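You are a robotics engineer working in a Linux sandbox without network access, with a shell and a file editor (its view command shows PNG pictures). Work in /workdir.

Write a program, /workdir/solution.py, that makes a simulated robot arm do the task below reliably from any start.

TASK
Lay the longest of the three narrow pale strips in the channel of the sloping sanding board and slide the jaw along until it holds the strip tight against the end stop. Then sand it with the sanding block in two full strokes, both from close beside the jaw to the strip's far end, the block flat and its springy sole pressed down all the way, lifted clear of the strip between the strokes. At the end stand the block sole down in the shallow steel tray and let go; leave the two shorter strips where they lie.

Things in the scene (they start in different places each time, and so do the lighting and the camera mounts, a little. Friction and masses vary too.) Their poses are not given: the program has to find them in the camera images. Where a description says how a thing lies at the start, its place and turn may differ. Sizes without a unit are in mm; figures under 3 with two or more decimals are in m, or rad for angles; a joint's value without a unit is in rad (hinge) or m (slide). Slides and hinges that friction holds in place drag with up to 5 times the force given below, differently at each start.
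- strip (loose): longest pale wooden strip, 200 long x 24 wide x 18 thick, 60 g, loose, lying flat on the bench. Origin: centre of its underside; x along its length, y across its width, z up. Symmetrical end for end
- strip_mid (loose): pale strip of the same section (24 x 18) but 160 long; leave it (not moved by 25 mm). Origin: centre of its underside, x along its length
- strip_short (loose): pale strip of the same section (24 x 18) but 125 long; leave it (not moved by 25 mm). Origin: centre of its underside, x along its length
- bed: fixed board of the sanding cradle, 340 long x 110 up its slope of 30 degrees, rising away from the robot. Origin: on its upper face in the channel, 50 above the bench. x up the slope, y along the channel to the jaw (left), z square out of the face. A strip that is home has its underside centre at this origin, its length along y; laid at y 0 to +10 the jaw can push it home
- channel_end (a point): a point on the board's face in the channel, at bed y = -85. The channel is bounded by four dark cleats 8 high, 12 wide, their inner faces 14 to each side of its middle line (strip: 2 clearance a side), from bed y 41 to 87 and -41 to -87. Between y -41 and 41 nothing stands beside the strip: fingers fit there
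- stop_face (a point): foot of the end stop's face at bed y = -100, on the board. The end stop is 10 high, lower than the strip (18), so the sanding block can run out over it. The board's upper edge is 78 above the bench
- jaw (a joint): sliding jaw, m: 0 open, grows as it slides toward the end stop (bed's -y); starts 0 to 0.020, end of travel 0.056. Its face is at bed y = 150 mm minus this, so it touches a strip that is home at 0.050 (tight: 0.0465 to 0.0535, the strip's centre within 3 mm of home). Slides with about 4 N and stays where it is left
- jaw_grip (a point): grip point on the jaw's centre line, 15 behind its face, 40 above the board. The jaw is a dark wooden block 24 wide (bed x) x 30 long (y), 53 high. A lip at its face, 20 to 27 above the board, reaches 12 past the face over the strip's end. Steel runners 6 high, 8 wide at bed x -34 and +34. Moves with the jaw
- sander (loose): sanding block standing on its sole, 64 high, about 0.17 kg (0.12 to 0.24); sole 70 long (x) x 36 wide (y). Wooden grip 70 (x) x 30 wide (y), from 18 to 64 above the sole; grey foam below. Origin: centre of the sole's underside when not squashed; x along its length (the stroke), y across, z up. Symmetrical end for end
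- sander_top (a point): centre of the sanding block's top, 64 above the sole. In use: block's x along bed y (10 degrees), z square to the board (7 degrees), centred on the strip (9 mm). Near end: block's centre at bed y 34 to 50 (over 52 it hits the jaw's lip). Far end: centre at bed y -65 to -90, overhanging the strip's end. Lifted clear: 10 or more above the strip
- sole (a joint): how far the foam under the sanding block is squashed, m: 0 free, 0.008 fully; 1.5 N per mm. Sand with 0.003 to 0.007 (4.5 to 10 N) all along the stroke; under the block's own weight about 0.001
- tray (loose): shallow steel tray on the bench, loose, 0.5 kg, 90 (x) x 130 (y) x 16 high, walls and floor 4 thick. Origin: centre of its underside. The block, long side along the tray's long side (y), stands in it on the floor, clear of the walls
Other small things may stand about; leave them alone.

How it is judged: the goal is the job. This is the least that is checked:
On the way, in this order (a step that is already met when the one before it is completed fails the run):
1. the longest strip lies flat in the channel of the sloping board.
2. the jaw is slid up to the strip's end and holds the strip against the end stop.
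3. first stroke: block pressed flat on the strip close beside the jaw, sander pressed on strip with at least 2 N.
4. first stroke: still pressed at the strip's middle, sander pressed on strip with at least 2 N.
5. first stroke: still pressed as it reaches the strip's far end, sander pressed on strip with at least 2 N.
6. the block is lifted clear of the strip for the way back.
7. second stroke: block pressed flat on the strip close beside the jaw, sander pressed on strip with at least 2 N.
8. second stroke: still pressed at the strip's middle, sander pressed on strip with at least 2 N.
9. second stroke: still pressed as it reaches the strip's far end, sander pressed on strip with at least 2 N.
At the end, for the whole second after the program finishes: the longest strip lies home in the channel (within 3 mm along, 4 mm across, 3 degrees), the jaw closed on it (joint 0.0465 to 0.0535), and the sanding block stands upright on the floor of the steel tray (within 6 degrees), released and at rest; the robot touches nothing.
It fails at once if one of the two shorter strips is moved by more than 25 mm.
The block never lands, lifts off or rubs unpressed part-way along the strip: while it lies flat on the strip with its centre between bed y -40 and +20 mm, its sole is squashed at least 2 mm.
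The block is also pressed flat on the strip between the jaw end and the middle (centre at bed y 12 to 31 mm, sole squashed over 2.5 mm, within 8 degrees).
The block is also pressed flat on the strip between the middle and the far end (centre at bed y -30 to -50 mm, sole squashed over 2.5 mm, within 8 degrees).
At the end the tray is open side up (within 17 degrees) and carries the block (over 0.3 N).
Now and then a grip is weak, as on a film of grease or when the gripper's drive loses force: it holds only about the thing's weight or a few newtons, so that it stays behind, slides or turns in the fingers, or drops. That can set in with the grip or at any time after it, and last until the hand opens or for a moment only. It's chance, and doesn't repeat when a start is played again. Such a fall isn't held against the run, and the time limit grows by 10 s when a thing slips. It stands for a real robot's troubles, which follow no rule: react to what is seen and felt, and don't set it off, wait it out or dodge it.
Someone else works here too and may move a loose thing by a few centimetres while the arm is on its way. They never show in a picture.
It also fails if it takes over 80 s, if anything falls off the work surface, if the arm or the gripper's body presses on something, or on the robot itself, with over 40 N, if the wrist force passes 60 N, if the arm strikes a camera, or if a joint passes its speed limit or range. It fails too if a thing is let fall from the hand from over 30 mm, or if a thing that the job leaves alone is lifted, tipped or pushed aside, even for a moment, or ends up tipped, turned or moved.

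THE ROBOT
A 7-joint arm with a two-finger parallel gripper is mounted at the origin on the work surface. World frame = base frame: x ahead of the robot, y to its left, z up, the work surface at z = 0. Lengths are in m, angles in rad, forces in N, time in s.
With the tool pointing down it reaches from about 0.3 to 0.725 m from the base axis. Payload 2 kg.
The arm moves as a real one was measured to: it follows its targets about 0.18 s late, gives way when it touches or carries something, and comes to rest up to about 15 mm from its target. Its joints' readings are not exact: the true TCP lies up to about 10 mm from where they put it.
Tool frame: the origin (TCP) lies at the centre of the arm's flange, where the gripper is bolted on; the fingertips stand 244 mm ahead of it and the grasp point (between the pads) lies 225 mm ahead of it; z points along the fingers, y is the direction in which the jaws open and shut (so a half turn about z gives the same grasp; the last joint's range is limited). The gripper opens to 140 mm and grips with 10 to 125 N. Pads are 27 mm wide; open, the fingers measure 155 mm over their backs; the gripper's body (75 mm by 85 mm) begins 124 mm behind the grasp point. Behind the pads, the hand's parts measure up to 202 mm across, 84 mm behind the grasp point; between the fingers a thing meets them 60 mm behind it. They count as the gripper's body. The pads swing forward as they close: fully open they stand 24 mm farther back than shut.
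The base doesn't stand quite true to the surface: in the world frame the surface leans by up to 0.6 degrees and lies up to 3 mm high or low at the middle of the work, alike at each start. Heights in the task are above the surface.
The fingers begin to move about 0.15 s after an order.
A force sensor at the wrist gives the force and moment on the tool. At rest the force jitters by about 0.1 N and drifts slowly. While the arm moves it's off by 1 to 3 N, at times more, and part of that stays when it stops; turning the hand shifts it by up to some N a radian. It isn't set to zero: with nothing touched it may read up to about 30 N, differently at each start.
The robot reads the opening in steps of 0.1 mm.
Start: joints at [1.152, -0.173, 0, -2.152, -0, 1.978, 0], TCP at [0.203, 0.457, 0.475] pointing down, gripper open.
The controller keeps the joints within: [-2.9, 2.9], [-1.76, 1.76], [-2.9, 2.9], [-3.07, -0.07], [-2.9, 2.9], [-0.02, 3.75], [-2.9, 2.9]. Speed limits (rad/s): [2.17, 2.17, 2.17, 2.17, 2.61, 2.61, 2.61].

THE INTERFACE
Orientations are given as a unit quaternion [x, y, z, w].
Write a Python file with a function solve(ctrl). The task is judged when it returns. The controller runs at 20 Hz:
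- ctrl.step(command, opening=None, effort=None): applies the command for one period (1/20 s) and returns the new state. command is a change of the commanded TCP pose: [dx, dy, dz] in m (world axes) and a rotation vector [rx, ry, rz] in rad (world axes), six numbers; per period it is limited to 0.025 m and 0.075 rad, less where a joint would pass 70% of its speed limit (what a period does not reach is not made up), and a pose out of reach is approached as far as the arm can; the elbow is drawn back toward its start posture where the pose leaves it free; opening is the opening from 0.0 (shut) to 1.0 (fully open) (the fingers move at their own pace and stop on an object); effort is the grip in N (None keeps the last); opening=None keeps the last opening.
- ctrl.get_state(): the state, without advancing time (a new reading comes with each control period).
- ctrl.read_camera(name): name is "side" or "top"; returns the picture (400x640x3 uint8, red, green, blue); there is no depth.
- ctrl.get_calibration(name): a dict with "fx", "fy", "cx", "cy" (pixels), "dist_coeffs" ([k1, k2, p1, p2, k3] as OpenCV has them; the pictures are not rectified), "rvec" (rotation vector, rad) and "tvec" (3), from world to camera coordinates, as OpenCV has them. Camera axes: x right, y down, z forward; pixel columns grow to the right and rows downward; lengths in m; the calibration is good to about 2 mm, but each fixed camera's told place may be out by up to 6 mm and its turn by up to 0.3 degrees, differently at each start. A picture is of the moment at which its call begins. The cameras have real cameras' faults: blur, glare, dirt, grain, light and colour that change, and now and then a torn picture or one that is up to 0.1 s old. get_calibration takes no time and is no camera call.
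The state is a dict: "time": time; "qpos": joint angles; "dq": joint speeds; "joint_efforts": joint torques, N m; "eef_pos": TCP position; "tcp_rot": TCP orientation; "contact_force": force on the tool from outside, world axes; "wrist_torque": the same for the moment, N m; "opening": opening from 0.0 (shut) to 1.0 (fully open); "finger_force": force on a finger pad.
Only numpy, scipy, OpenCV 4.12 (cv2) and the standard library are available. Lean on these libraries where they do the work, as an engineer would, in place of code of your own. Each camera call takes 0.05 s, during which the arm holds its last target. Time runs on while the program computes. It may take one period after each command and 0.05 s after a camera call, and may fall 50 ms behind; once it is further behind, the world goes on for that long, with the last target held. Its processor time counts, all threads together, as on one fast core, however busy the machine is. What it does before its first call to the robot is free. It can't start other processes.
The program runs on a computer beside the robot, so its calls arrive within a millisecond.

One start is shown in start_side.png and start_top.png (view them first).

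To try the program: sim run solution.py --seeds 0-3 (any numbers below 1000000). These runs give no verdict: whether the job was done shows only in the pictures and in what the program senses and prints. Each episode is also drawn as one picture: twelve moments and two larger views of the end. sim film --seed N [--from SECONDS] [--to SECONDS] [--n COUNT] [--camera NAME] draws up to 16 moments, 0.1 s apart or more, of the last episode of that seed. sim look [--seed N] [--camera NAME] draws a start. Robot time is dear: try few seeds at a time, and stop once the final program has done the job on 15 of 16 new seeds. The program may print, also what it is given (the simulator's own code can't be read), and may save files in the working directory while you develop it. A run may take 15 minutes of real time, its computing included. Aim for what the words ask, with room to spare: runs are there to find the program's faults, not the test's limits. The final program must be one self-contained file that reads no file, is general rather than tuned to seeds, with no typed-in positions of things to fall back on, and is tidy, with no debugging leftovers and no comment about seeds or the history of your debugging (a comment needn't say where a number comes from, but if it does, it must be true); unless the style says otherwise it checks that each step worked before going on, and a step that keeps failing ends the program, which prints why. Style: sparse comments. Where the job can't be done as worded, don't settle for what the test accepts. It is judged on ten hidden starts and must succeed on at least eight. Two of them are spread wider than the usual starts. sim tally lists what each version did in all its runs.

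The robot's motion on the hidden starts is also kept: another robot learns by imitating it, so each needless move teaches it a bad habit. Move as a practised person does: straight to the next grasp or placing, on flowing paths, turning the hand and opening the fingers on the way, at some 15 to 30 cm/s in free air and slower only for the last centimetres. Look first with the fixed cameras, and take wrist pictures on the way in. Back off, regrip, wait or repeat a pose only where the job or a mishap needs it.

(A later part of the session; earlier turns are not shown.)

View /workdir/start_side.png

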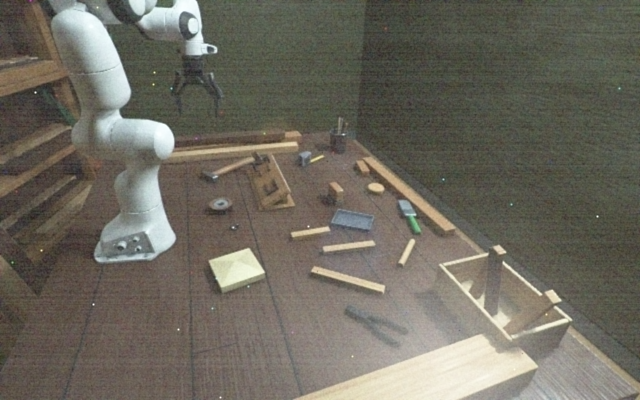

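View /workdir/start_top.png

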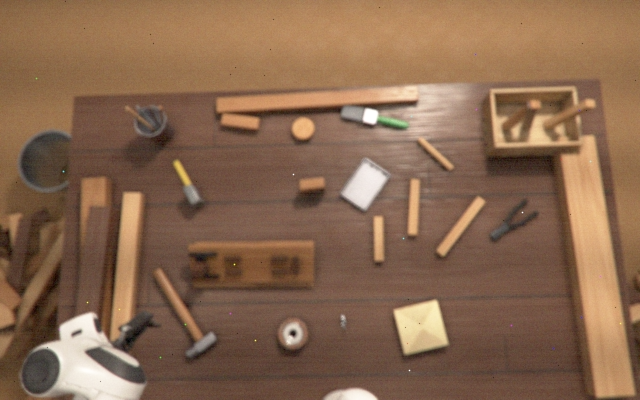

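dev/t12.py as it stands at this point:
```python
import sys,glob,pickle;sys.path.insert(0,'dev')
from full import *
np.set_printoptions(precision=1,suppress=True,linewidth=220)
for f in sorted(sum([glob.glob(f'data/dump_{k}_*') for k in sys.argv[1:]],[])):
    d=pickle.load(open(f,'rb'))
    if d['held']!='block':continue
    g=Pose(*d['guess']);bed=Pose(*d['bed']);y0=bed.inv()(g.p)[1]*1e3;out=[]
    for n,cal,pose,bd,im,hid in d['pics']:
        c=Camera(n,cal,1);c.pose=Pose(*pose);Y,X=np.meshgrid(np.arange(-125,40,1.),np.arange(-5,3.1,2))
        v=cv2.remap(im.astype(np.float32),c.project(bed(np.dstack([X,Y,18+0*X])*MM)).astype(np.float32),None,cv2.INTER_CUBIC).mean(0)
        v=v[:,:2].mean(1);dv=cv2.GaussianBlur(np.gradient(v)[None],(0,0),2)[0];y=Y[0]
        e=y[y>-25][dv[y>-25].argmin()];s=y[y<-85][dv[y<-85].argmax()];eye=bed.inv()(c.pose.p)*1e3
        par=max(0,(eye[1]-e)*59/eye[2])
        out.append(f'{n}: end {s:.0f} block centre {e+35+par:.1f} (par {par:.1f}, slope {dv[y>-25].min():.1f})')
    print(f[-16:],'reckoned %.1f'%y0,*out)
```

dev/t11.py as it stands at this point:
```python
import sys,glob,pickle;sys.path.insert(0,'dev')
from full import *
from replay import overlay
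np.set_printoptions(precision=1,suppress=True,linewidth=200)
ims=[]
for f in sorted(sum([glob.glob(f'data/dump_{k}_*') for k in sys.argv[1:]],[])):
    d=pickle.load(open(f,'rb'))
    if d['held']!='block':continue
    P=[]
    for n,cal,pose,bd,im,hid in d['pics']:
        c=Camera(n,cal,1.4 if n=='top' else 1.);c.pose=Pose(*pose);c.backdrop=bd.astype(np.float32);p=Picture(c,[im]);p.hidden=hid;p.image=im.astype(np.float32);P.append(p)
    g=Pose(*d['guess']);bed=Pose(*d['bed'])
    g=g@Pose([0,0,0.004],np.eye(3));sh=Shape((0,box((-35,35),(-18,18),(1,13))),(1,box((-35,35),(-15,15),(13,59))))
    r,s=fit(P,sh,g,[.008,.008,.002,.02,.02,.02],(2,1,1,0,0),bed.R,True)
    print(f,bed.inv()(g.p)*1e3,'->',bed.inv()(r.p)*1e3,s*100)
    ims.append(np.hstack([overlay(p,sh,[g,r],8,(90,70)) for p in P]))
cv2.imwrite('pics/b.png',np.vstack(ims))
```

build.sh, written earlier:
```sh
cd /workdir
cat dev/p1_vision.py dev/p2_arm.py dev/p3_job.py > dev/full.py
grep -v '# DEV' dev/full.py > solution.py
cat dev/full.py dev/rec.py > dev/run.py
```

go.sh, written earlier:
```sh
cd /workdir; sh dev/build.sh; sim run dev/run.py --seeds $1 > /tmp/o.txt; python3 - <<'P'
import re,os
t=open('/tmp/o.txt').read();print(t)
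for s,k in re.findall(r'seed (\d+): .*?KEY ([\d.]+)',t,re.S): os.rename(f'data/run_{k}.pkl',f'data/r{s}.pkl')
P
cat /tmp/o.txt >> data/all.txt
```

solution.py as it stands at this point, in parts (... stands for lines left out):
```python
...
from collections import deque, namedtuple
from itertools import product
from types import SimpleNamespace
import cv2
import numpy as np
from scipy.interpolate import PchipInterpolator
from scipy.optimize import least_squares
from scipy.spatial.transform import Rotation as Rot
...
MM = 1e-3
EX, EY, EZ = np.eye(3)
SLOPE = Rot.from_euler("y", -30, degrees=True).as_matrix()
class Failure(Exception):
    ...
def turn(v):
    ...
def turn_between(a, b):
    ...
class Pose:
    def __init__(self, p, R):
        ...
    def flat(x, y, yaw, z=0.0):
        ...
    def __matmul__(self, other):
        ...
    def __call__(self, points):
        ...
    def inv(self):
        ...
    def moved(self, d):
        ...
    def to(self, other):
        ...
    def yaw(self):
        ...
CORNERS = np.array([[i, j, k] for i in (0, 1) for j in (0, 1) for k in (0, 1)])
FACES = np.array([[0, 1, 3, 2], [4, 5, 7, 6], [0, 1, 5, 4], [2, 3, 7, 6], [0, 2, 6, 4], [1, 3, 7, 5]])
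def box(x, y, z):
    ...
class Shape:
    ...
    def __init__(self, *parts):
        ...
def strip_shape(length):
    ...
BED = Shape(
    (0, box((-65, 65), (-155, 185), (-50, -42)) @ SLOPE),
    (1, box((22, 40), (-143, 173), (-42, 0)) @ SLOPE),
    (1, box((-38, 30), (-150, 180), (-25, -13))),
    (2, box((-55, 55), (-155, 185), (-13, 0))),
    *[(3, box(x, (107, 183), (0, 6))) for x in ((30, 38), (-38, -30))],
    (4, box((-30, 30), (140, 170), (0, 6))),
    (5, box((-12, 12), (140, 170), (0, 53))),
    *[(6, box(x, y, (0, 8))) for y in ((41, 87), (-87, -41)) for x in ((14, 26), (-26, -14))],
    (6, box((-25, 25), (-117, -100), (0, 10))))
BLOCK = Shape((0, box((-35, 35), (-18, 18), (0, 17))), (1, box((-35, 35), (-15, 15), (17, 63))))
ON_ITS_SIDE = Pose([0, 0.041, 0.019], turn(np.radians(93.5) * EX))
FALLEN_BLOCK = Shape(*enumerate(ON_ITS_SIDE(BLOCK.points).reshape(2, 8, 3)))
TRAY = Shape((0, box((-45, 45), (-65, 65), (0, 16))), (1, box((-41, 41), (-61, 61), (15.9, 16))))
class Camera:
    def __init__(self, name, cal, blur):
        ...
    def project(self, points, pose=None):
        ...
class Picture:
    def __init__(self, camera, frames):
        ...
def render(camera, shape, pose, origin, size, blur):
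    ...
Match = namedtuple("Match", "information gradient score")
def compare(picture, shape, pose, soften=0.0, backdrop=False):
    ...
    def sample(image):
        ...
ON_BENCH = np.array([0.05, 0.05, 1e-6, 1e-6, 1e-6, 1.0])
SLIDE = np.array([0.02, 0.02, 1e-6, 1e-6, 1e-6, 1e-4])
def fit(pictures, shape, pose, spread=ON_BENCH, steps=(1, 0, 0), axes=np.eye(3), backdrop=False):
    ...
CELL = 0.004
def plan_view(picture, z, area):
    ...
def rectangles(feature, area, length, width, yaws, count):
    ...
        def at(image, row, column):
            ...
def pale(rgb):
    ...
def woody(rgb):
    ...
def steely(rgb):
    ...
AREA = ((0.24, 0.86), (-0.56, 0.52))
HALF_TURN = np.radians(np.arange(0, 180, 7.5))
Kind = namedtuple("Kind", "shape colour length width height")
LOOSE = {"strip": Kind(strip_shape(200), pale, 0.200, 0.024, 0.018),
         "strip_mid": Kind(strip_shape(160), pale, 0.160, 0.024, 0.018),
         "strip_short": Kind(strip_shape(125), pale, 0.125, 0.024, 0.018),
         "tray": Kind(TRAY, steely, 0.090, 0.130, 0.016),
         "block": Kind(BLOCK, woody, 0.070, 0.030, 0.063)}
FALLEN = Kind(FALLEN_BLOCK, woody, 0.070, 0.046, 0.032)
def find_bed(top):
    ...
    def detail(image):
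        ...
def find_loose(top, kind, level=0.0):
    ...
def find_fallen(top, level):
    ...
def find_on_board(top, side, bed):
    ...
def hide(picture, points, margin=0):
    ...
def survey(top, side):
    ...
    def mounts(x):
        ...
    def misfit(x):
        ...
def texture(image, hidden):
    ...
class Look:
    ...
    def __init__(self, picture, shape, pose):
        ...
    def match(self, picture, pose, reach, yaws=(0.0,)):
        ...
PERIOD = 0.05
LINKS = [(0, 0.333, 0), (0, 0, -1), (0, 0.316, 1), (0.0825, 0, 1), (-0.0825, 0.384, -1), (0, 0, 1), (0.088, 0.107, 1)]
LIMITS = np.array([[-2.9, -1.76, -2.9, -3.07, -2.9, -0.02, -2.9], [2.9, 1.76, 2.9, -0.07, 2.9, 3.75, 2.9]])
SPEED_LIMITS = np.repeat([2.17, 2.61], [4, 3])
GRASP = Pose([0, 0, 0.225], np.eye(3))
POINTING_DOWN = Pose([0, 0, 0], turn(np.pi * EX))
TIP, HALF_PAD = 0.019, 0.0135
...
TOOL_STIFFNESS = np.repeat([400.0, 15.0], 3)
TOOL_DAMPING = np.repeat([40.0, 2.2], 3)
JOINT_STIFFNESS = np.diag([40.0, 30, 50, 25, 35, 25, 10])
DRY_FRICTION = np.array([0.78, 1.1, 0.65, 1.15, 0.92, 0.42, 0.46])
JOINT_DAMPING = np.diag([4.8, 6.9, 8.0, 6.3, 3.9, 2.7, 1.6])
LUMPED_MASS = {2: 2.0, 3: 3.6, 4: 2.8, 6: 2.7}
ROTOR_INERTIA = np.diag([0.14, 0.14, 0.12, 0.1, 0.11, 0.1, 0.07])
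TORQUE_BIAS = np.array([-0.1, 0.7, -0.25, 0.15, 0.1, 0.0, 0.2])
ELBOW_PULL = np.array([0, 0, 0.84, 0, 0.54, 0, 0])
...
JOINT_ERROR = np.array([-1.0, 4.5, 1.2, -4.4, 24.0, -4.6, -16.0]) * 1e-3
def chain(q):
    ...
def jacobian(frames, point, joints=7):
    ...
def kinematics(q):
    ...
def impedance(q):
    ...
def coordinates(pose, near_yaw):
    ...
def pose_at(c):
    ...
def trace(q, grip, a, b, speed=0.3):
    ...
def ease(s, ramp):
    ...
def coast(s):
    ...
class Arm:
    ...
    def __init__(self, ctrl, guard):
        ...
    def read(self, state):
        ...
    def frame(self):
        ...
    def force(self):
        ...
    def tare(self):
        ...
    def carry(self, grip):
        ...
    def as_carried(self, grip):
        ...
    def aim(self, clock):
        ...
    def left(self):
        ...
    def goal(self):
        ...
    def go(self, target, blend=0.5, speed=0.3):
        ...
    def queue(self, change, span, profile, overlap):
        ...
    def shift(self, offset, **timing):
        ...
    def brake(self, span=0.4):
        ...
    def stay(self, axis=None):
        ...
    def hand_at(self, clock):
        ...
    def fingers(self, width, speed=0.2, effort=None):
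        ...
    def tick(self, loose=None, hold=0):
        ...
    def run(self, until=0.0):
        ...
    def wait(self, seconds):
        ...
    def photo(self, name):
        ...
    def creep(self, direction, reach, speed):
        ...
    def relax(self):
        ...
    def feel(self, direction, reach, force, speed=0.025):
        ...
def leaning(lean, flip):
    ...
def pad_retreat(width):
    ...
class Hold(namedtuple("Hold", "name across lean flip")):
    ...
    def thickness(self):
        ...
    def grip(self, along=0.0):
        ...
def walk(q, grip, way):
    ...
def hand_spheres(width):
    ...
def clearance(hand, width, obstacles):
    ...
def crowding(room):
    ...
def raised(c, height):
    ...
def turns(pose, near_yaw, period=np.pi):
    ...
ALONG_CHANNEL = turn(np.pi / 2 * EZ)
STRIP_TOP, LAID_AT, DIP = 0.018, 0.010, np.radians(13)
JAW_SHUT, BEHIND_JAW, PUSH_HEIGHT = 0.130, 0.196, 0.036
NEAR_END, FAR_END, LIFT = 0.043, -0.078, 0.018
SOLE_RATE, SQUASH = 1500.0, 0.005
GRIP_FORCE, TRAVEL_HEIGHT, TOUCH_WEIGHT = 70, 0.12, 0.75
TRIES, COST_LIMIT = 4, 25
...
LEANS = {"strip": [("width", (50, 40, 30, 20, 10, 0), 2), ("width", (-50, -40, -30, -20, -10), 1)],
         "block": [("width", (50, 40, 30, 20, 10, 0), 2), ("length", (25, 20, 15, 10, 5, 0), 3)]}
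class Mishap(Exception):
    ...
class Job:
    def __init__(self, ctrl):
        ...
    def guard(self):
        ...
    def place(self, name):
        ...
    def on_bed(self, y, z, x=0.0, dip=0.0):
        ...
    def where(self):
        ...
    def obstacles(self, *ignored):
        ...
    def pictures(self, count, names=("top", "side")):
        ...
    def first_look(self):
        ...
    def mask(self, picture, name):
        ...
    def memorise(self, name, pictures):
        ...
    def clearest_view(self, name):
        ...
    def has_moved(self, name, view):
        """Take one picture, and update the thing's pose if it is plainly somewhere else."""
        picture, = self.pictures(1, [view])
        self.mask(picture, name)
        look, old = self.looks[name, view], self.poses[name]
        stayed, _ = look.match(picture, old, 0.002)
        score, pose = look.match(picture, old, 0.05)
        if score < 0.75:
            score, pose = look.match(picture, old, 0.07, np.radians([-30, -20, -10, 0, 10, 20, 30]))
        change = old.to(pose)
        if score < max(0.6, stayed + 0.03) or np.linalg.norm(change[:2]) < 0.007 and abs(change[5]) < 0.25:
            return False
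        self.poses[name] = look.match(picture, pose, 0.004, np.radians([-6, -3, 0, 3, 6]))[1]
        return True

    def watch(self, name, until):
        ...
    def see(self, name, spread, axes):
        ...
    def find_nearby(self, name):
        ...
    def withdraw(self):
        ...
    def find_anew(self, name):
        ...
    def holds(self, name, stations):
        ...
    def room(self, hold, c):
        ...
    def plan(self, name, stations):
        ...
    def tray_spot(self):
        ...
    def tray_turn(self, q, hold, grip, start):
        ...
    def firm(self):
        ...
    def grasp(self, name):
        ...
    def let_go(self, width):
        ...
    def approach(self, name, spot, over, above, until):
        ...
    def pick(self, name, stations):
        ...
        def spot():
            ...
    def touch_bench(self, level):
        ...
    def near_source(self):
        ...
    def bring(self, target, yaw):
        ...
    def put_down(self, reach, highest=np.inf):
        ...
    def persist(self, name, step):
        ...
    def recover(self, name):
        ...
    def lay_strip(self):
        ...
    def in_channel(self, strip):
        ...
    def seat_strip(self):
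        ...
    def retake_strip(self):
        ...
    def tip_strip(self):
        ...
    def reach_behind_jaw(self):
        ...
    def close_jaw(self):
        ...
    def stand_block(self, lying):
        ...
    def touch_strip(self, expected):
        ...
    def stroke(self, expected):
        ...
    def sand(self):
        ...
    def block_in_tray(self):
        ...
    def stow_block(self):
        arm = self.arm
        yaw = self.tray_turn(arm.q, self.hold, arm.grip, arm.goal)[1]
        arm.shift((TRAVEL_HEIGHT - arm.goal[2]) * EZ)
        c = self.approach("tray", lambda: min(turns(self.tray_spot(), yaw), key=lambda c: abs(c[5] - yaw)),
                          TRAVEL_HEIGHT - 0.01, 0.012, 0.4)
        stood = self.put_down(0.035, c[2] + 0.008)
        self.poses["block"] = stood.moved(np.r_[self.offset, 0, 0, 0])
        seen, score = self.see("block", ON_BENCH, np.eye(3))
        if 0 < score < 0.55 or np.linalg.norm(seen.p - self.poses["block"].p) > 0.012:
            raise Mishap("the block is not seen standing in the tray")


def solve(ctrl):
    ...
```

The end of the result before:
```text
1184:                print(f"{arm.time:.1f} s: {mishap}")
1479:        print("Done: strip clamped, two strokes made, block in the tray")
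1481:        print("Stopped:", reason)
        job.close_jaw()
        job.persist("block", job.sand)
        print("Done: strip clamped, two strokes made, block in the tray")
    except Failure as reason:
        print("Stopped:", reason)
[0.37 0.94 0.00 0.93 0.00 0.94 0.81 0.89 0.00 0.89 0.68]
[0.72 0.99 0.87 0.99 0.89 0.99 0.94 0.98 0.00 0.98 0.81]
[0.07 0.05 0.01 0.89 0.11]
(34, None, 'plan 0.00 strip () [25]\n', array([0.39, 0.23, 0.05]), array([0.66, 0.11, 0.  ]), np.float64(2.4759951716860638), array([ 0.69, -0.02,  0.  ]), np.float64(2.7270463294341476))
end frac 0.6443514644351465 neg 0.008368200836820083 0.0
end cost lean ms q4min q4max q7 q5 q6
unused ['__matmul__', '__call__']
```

```bash
cd /workdir && md5sum solution.py && sim run solution.py --seeds 100-103
```

```text
2acf7d0729a6bf817b99f6efc663d04a  solution.py
seed 100: ran (40.09 s, 1.29 s of it while the program computed)
  peaks (forces smoothed over 0.04 s; joint_speed as a share of its limit): {'wrist_N': 24.7, 'joint_speed': 0.55}
  printed:
    34.6 s: the block is not seen standing in the tray
    Done: strip clamped, two strokes made, block in the tray
seed 101: ran (37.41 s, 1.11 s of it while the program computed)
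  peaks (forces smoothed over 0.04 s; joint_speed as a share of its limit): {'wrist_N': 18.92, 'joint_speed': 0.55}
  printed:
    Done: strip clamped, two strokes made, block in the tray
seed 102: ran (36.48 s, 1.07 s of it while the program computed)
  peaks (forces smoothed over 0.04 s; joint_speed as a share of its limit): {'wrist_N': 22.02, 'joint_speed': 0.55}; upsets: ['strip was moved 26 mm at 3.7 s']
  printed:
    Done: strip clamped, two strokes made, block in the tray
seed 103: ran (42.58 s, 1.08 s of it while the program computed)
  peaks (forces smoothed over 0.04 s; joint_speed as a share of its limit): {'wrist_N': 23.36, 'joint_speed': 0.55}; upsets: ['strip was moved 18 mm at 3.5 s']
  printed:
    7.1 s: the grip on the strip is weak
    Done: strip clamped, two strokes made, block in the tray
seed 100 drawn, picture: /workdir/pics/film_62_100.png
seed 101 drawn, picture: /workdir/pics/film_62_101.png
seed 102 drawn, picture: /workdir/pics/film_62_102.png
seed 103 drawn, picture: /workdir/pics/film_62_103.png
4 run
```

View /workdir/pics/film_62_100.png

```bash
cd /workdir && : > dev/faults.txt; echo measure > dev/flags.txt; sh dev/go.sh 100
```

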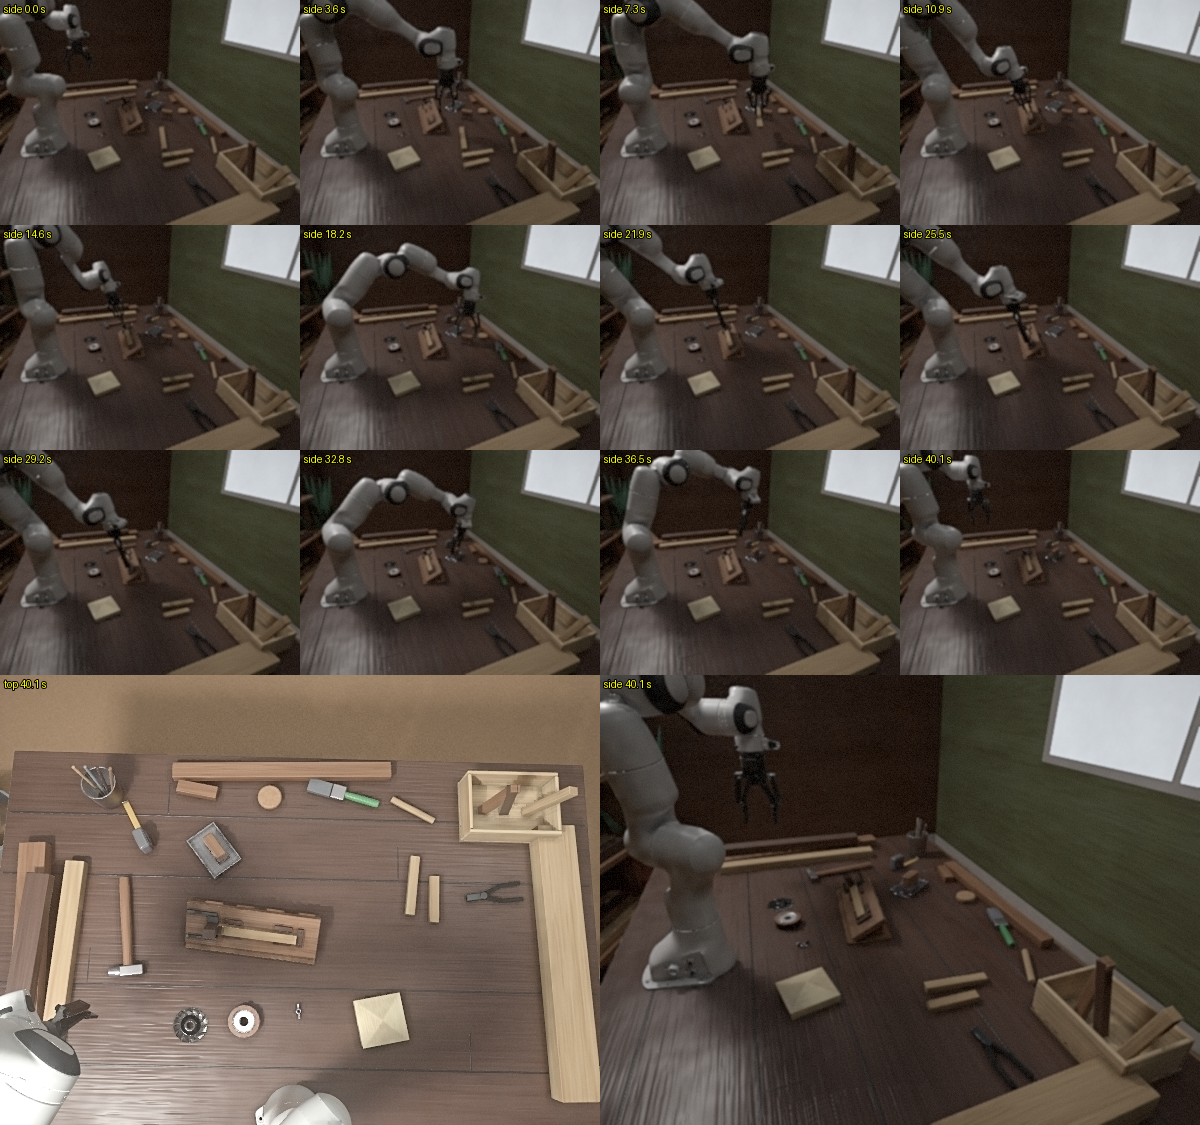

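```text
seed 100: ran (45.82 s, 1.37 s of it while the program computed)
  peaks (forces smoothed over 0.04 s; joint_speed as a share of its limit): {'wrist_N': 25.05, 'joint_speed': 0.55}
  printed:
    KEY 1.3402
    plan 0.30 strip width [4.51, 0.0, 0.0, 0.09, 0.21]
    touch -1.3
    grasp 6.14 20.1 70
    in hand [ 0.7 -0.1  0.4]
    6.3 s: the grip on the strip is weak
    nearby side 0.95 [-2. -2.  0.  0.  0.  0.]
    plan 8.99 strip width [2.21, 0.0, 0.0, 0.0, 0.21]
    touch 0.0
    grasp 11.60 20.1 70
    in hand [0.7 0.1 0.3]
    strip down 15.05 [-1.3 10.   4.6]
    wall 16.50 True [ 2.3 10.1  1.8] [-1.6 -1.2 13.7]
    check 18.60 0.67
      at [-1.3 11.8 -0.6] [ 0.1 -0.1]
    jaw end 20.65 y 137.8 push 19.9 drag 12.6
    plan 20.80 block length [6.78, 0.26, 0.0, -0.58, -1.01]
      look 21.87 block top 0.73 -> 0.73 [ 0.7 -1.   0. ]
      look 22.32 block top 0.59 -> 0.59 [-2.2 -1.   0. ]
    grasp 24.72 67.9 73
    in hand [ 0.1 -0.1  0.9]
    stroke 30.67 surface 20.1 20.3
    stroke 35.17 surface 19.6 19.8
    tray 40.12 [-0.   0.9  0.5]
    block check 0.85 [ -4. -12.  -0.  -0.   0.  85.]
    40.2 s: the block is not seen standing in the tray
    found 44.22 block 0.96 [ 0.665  0.211 -0.   ] fallen 0.69
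    Done: strip clamped, two strokes made, block in the tray
seed 100 drawn, picture: /workdir/pics/film_63_100.png
1 run
```

```bash
cd /workdir && python3 dev/t12.py 1.3402; python3 dev/t11.py 1.3402 1.3646 1.3285
```

View /workdir/pics/b.png

```text
1.3402_033.1.pkl reckoned 43.2 top: end -101 block centre 13.0 (par 0.0, slope -1.9) side: end -103 block centre 43.0 (par 0.0, slope -1.6)
data/dump_1.3285_064.6.pkl [ 0.4 42.8 20.3] -> [ 0.4 42.8 20.3] [0. 0.]
data/dump_1.3402_033.1.pkl [-0.5 43.2 19.8] -> [-0.5 43.2 19.8] [0. 0.]
data/dump_1.3646_061.0.pkl [-0.6 43.8 18. ] -> [-0.6 43.8 18. ] [0. 0.]
```

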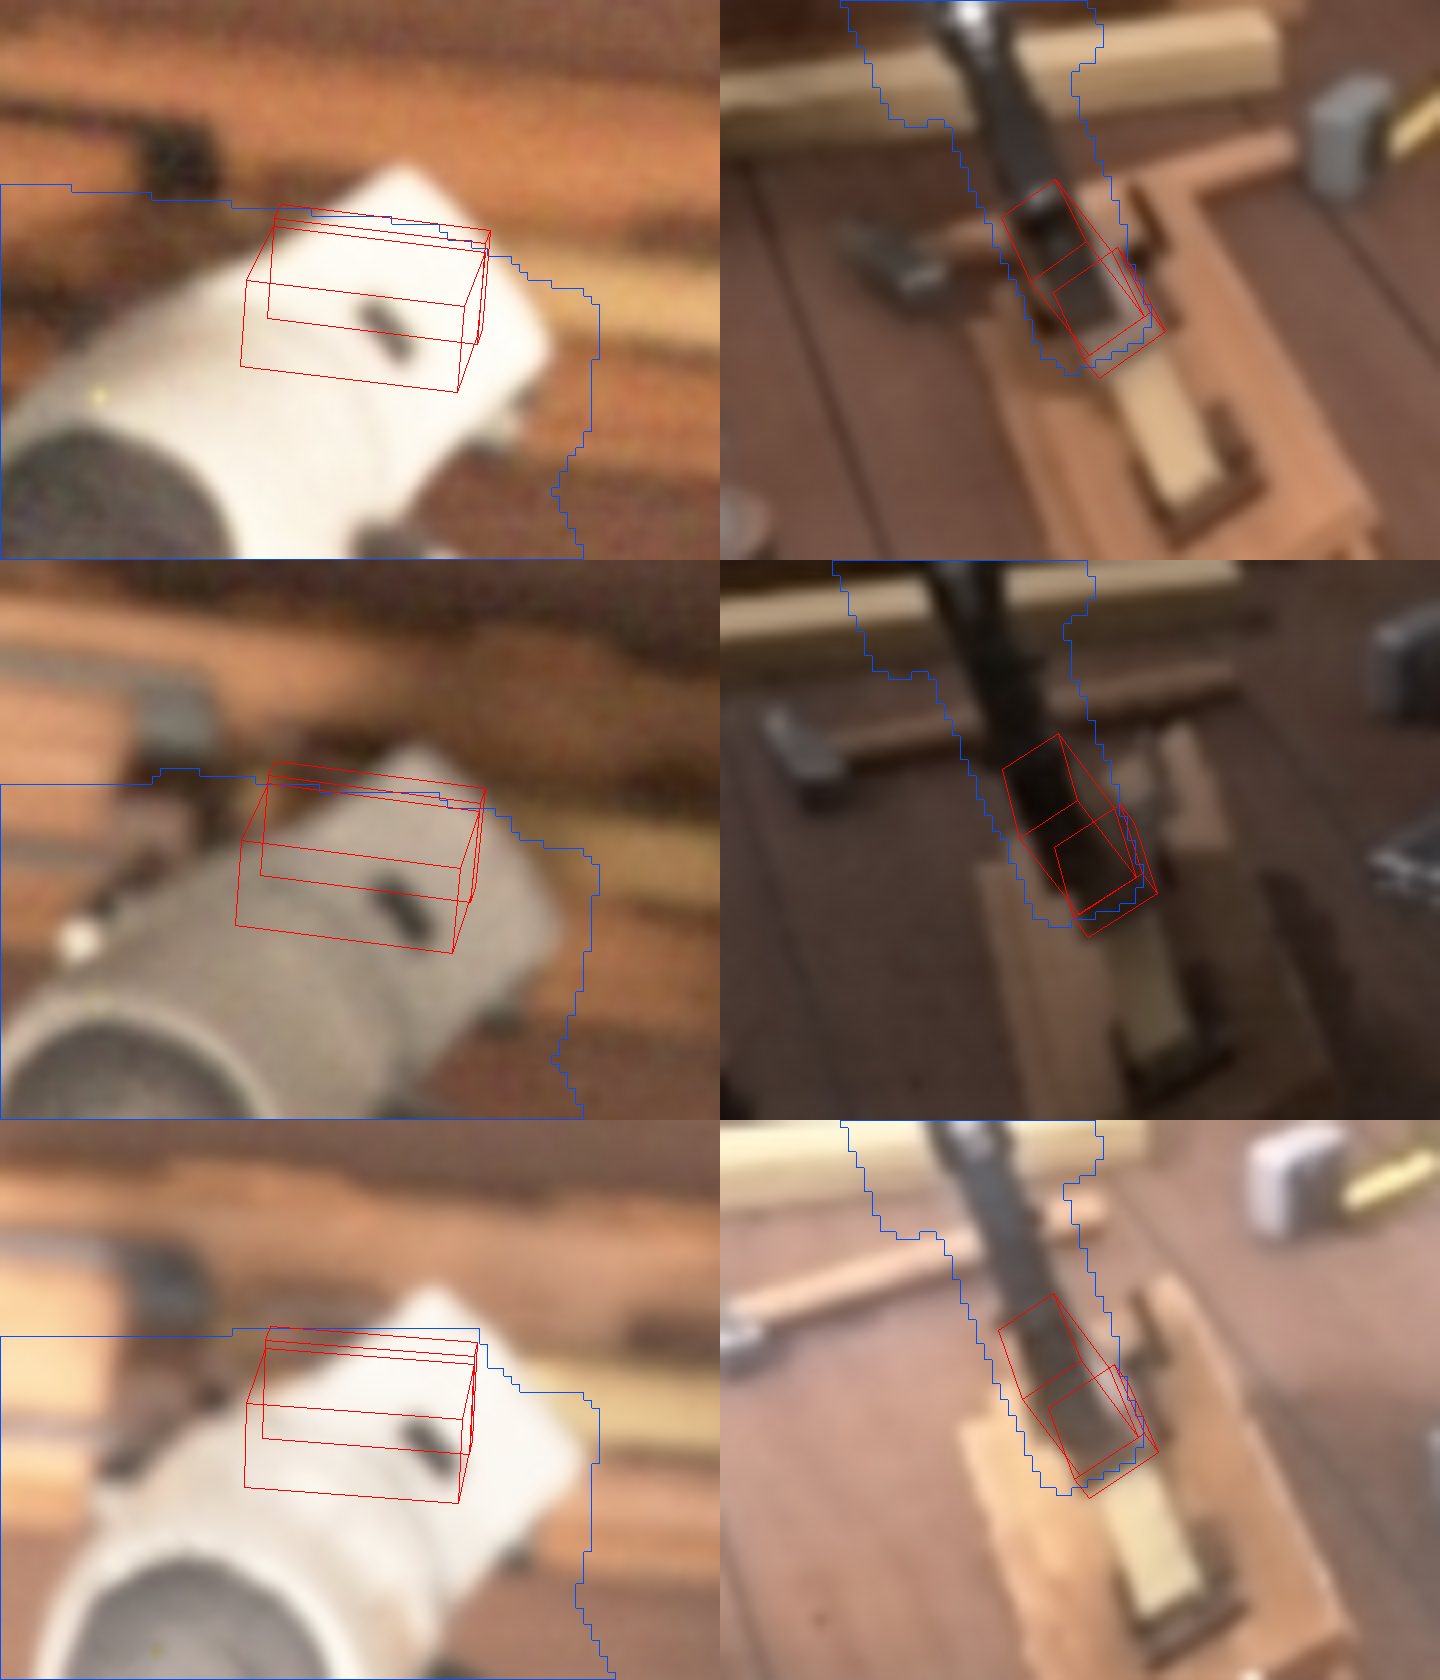

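```bash
cd /workdir && python3 - <<'E'
def sub(p,a,b,n=1):
    assert p.count(a)>=1,a
    return p.replace(a,b)
p=open('dev/p3_job.py').read()
p=sub(p,'''self.poses["block"].p) > 0.012:''','''self.poses["block"].p) > 0.022:''')
p=sub(p,'''        if score < max(0.6, stayed + 0.03) or np.linalg.norm(change[:2]) < 0.007 and abs(change[5]) < 0.25:
''','''        convincing = score > max(0.75, stayed + 0.03) or score > max(0.6, stayed + 0.2)
        if not convincing or np.linalg.norm(change[:2]) < 0.007 and abs(change[5]) < 0.25:
''')
open('dev/p3_job.py','w').write(p)
E
sh dev/build.sh; md5sum solution.py; sim run solution.py --seeds 200-203
```

```text
6ee0634d63d28e0902cfdf46a84f6acc  solution.py
seed 200: ran (35.93 s, 1.18 s of it while the program computed)
  peaks (forces smoothed over 0.04 s; joint_speed as a share of its limit): {'wrist_N': 13.55, 'joint_speed': 0.56}
  printed:
    Done: strip clamped, two strokes made, block in the tray
seed 201: ran (36.78 s, 0.98 s of it while the program computed)
  peaks (forces smoothed over 0.04 s; joint_speed as a share of its limit): {'wrist_N': 23.6, 'joint_speed': 0.59}
  printed:
    Done: strip clamped, two strokes made, block in the tray
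seed 202: ran (35.37 s, 1.07 s of it while the program computed)
  peaks (forces smoothed over 0.04 s; joint_speed as a share of its limit): {'wrist_N': 14.95, 'joint_speed': 0.53}
  printed:
    Done: strip clamped, two strokes made, block in the tray
seed 203: ran (46.48 s, 1.18 s of it while the program computed)
  peaks (forces smoothed over 0.04 s; joint_speed as a share of its limit): {'wrist_N': 22.44, 'joint_speed': 0.55}; upsets: ['strip was moved 23 mm at 3.7 s']
  printed:
    21.4 s: the grip on the block is weak
    Done: strip clamped, two strokes made, block in the tray
seed 200 drawn, picture: /workdir/pics/film_67_200.png
seed 201 drawn, picture: /workdir/pics/film_67_201.png
seed 202 drawn, picture: /workdir/pics/film_67_202.png
seed 203 drawn, picture: /workdir/pics/film_67_203.png
4 run
```

```bash
cd /workdir && cat > dev/ends.py <<'E'
import sys,glob,cv2,numpy as np,os
rows=[]
for s in sys.argv[1:]:
    im=cv2.imread(max(glob.glob(f'pics/film_*_{s}.png'),key=os.path.getmtime))[675:]
    r=np.hstack([im[100:330,130:480],im[130:360,770:1060]]);r=cv2.resize(r,None,fx=1.5,fy=1.5,interpolation=cv2.INTER_CUBIC)
    r=(255*(r/255.)**0.75).astype(np.uint8);cv2.putText(r,s,(5,20),0,.7,(0,255,255),2);rows.append(r)
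cv2.imwrite('pics/b.png',np.vstack([np.hstack(rows[i:i+2]) for i in range(0,len(rows),2)]))
E
sim run solution.py --seeds 204-207; python3 dev/ends.py 200 201 202 203 204 205 206 207
```

View /workdir/pics/b.png

```text
seed 204: ran (36.08 s, 1.03 s of it while the program computed)
  peaks (forces smoothed over 0.04 s; joint_speed as a share of its limit): {'wrist_N': 23.39, 'joint_speed': 0.58}
  printed:
    Done: strip clamped, two strokes made, block in the tray
seed 205: ran (45.23 s, 1.18 s of it while the program computed)
  peaks (forces smoothed over 0.04 s; joint_speed as a share of its limit): {'wrist_N': 17.97, 'joint_speed': 0.54}; upsets: ['strip was moved 21 mm at 3.6 s']
  printed:
    7.0 s: the grip on the strip is weak
    Done: strip clamped, two strokes made, block in the tray
seed 206: ran (37.23 s, 0.93 s of it while the program computed)
  peaks (forces smoothed over 0.04 s; joint_speed as a share of its limit): {'wrist_N': 22.98, 'joint_speed': 0.55}; upsets: ['strip was moved 22 mm at 3.8 s']
  printed:
    Done: strip clamped, two strokes made, block in the tray
seed 207: ran (37.63 s, 0.97 s of it while the program computed)
  peaks (forces smoothed over 0.04 s; joint_speed as a share of its limit): {'wrist_N': 25.31, 'joint_speed': 0.59}; upsets: ['strip was moved 16 mm at 3.2 s']
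  printed:
    Done: strip clamped, two strokes made, block in the tray
seed 204 drawn, picture: /workdir/pics/film_71_204.png
seed 205 drawn, picture: /workdir/pics/film_71_205.png
seed 206 drawn, picture: /workdir/pics/film_71_206.png
seed 207 drawn, picture: /workdir/pics/film_71_207.png
4 run
```

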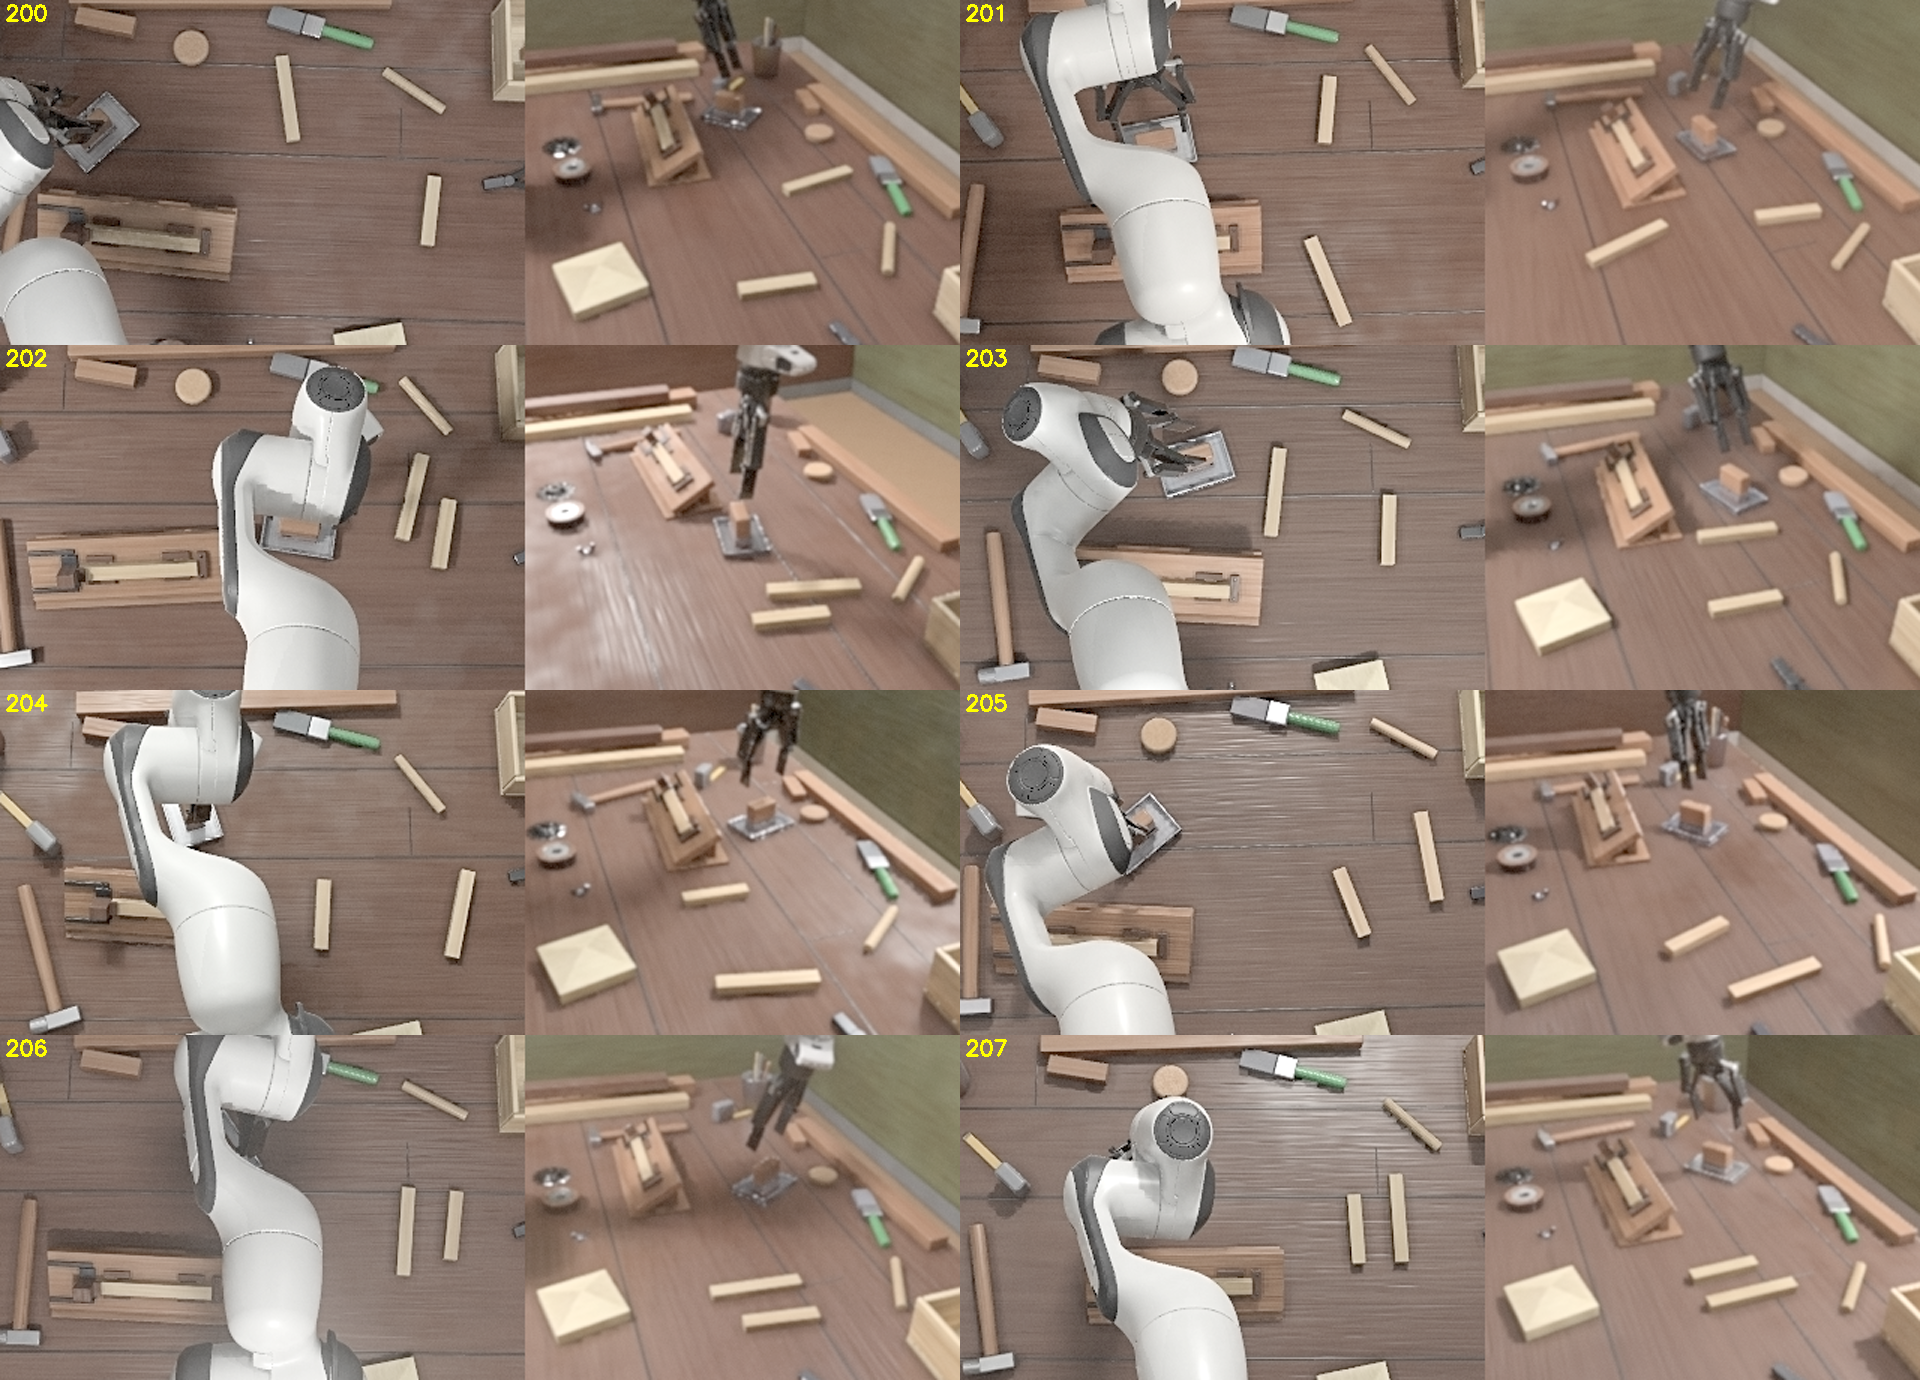

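```bash
cd /workdir && sim run solution.py --seeds 208-211
```

```text
seed 208: ran (36.43 s, 0.98 s of it while the program computed)
  peaks (forces smoothed over 0.04 s; joint_speed as a share of its limit): {'wrist_N': 23.44, 'joint_speed': 0.56}
  printed:
    Done: strip clamped, two strokes made, block in the tray
seed 209: ran (35.82 s, 1.02 s of it while the program computed)
  peaks (forces smoothed over 0.04 s; joint_speed as a share of its limit): {'wrist_N': 23.92, 'joint_speed': 0.56}
  printed:
    Done: strip clamped, two strokes made, block in the tray
seed 210: ran (38.16 s, 1.21 s of it while the program computed)
  peaks (forces smoothed over 0.04 s; joint_speed as a share of its limit): {'wrist_N': 22.82, 'joint_speed': 0.62}; upsets: ['strip was moved 23 mm at 3.9 s']
  printed:
    Done: strip clamped, two strokes made, block in the tray
seed 211: ran (37.23 s, 1.07 s of it while the program computed)
  peaks (forces smoothed over 0.04 s; joint_speed as a share of its limit): {'wrist_N': 25.3, 'joint_speed': 0.55}; upsets: ['strip was moved 22 mm at 3.6 s']
  printed:
    Done: strip clamped, two strokes made, block in the tray
seed 208 drawn, picture: /workdir/pics/film_75_208.png
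seed 209 drawn, picture: /workdir/pics/film_75_209.png
seed 210 drawn, picture: /workdir/pics/film_75_210.png
seed 211 drawn, picture: /workdir/pics/film_75_211.png
4 run
```

```bash
cd /workdir && sim run solution.py --seeds 212-215; python3 dev/ends.py 208 209 210 211 212 213 214 215; sim tally | tail -22; md5sum solution.py
```

View /workdir/pics/b.png

```text
seed 212: ran (35.89 s, 0.99 s of it while the program computed)
  peaks (forces smoothed over 0.04 s; joint_speed as a share of its limit): {'wrist_N': 18.99, 'joint_speed': 0.6}
  printed:
    Done: strip clamped, two strokes made, block in the tray
seed 213: ran (36.32 s, 1.12 s of it while the program computed)
  peaks (forces smoothed over 0.04 s; joint_speed as a share of its limit): {'wrist_N': 22.27, 'joint_speed': 0.52}
  printed:
    Done: strip clamped, two strokes made, block in the tray
seed 214: ran (36.48 s, 0.92 s of it while the program computed)
  peaks (forces smoothed over 0.04 s; joint_speed as a share of its limit): {'wrist_N': 25.44, 'joint_speed': 0.55}; upsets: ['strip was moved 24 mm at 3.6 s']
  printed:
    Done: strip clamped, two strokes made, block in the tray
seed 215: ran (36.8 s, 1.1 s of it while the program computed)
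  peaks (forces smoothed over 0.04 s; joint_speed as a share of its limit): {'wrist_N': 22.86, 'joint_speed': 0.53}; upsets: ['strip was moved 25 mm at 3.5 s']
  printed:
    Done: strip clamped, two strokes made, block in the tray
seed 212 drawn, picture: /workdir/pics/film_79_212.png
seed 213 drawn, picture: /workdir/pics/film_79_213.png
seed 214 drawn, picture: /workdir/pics/film_79_214.png
seed 215 drawn, picture: /workdir/pics/film_79_215.png
4 run
versions 1-8: 41 runs
version 9, dev/run.py: 4 runs, on seeds 8-11; peak wrist force 27 N, highest fall 0 mm, largest shift of a thing to be left alone 0 mm
version 10, dev/run.py: 3 runs, on seeds 9,12-13; peak wrist force 23 N, highest fall 0 mm, largest shift of a thing to be left alone 0 mm
version 11, dev/run.py: 3 runs, on seeds 14-16; peak wrist force 25 N, highest fall 93 mm, largest shift of a thing to be left alone 0 mm
version 12, dev/run.py: 2 runs, on seeds 16-17; peak wrist force 25 N, highest fall 26 mm, largest shift of a thing to be left alone 0 mm
version 13, dev/run.py: 1 runs, on seeds 17; peak wrist force 22 N, highest fall 11 mm, largest shift of a thing to be left alone 0 mm
version 14, dev/run.py: 1 runs, on seeds 17; peak wrist force 62 N, highest fall 0 mm, largest shift of a thing to be left alone 0 mm
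version 15, dev/run.py: 1 runs, on seeds 17; peak wrist force 22 N, highest fall 0 mm, largest shift of a thing to be left alone 0 mm
version 16, dev/run.py: 1 runs, on seeds 18; peak wrist force 36 N, highest fall 5 mm, largest shift of a thing to be left alone 0 mm
version 17, dev/run.py: 1 runs, on seeds 18; peak wrist force 36 N, highest fall 4 mm, largest shift of a thing to be left alone 0 mm
version 18, solution.py: 4 runs, on seeds 100-103; peak wrist force 25 N, highest fall 0 mm, largest shift of a thing to be left alone 0 mm
version 19, dev/run.py: 1 runs, on seeds 100; peak wrist force 25 N, highest fall 0 mm, largest shift of a thing to be left alone 0 mm
version 20, solution.py as it stands: 16 runs, on seeds 200-215; peak wrist force 25 N, highest fall 0 mm, largest shift of a thing to be left alone 0 mm
6ee0634d63d28e0902cfdf46a84f6acc  solution.py
```

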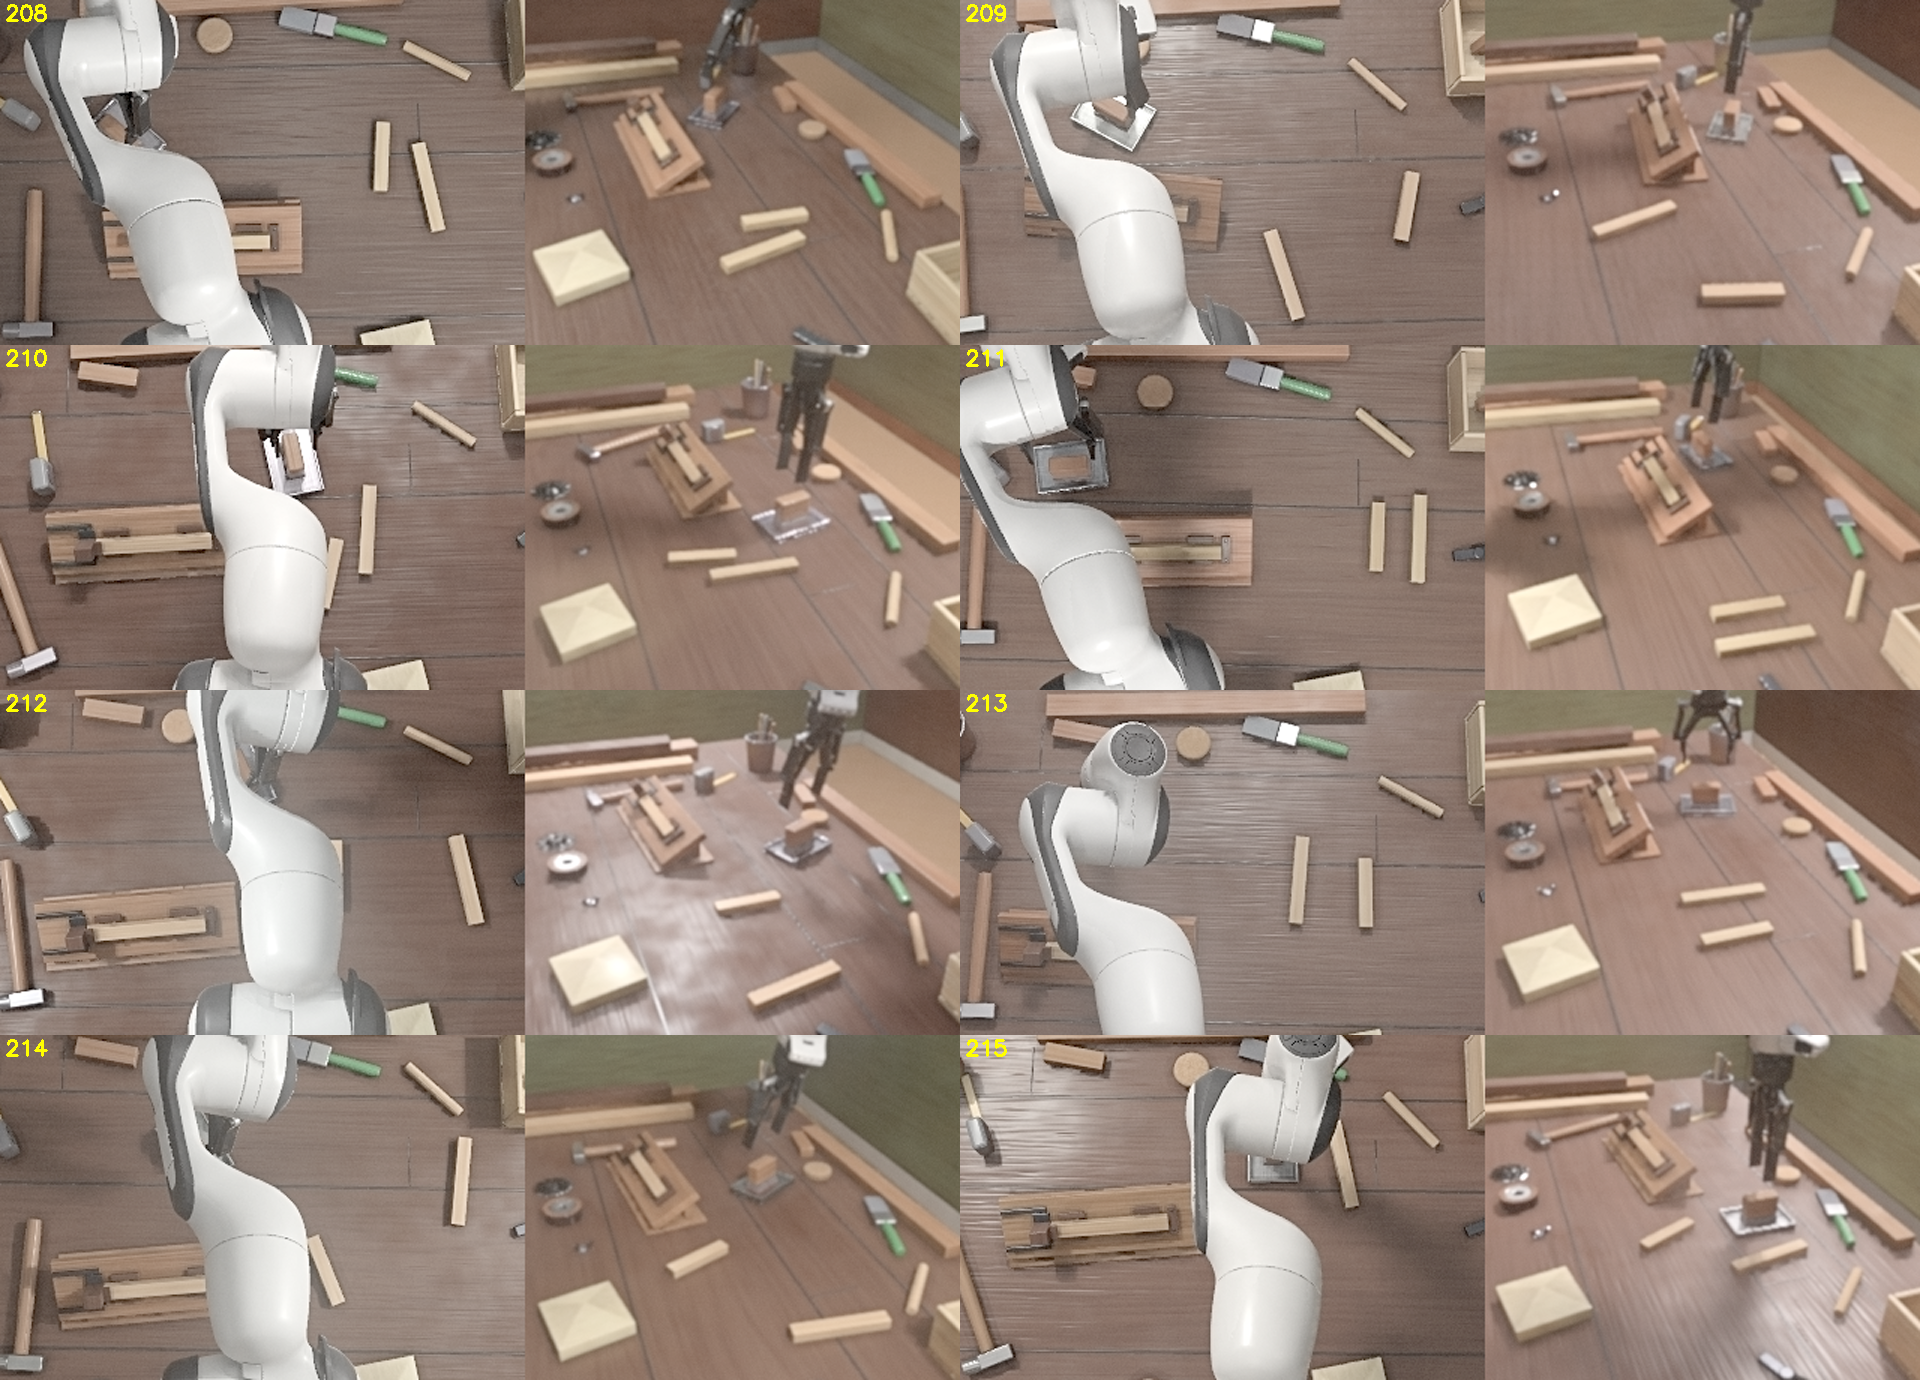

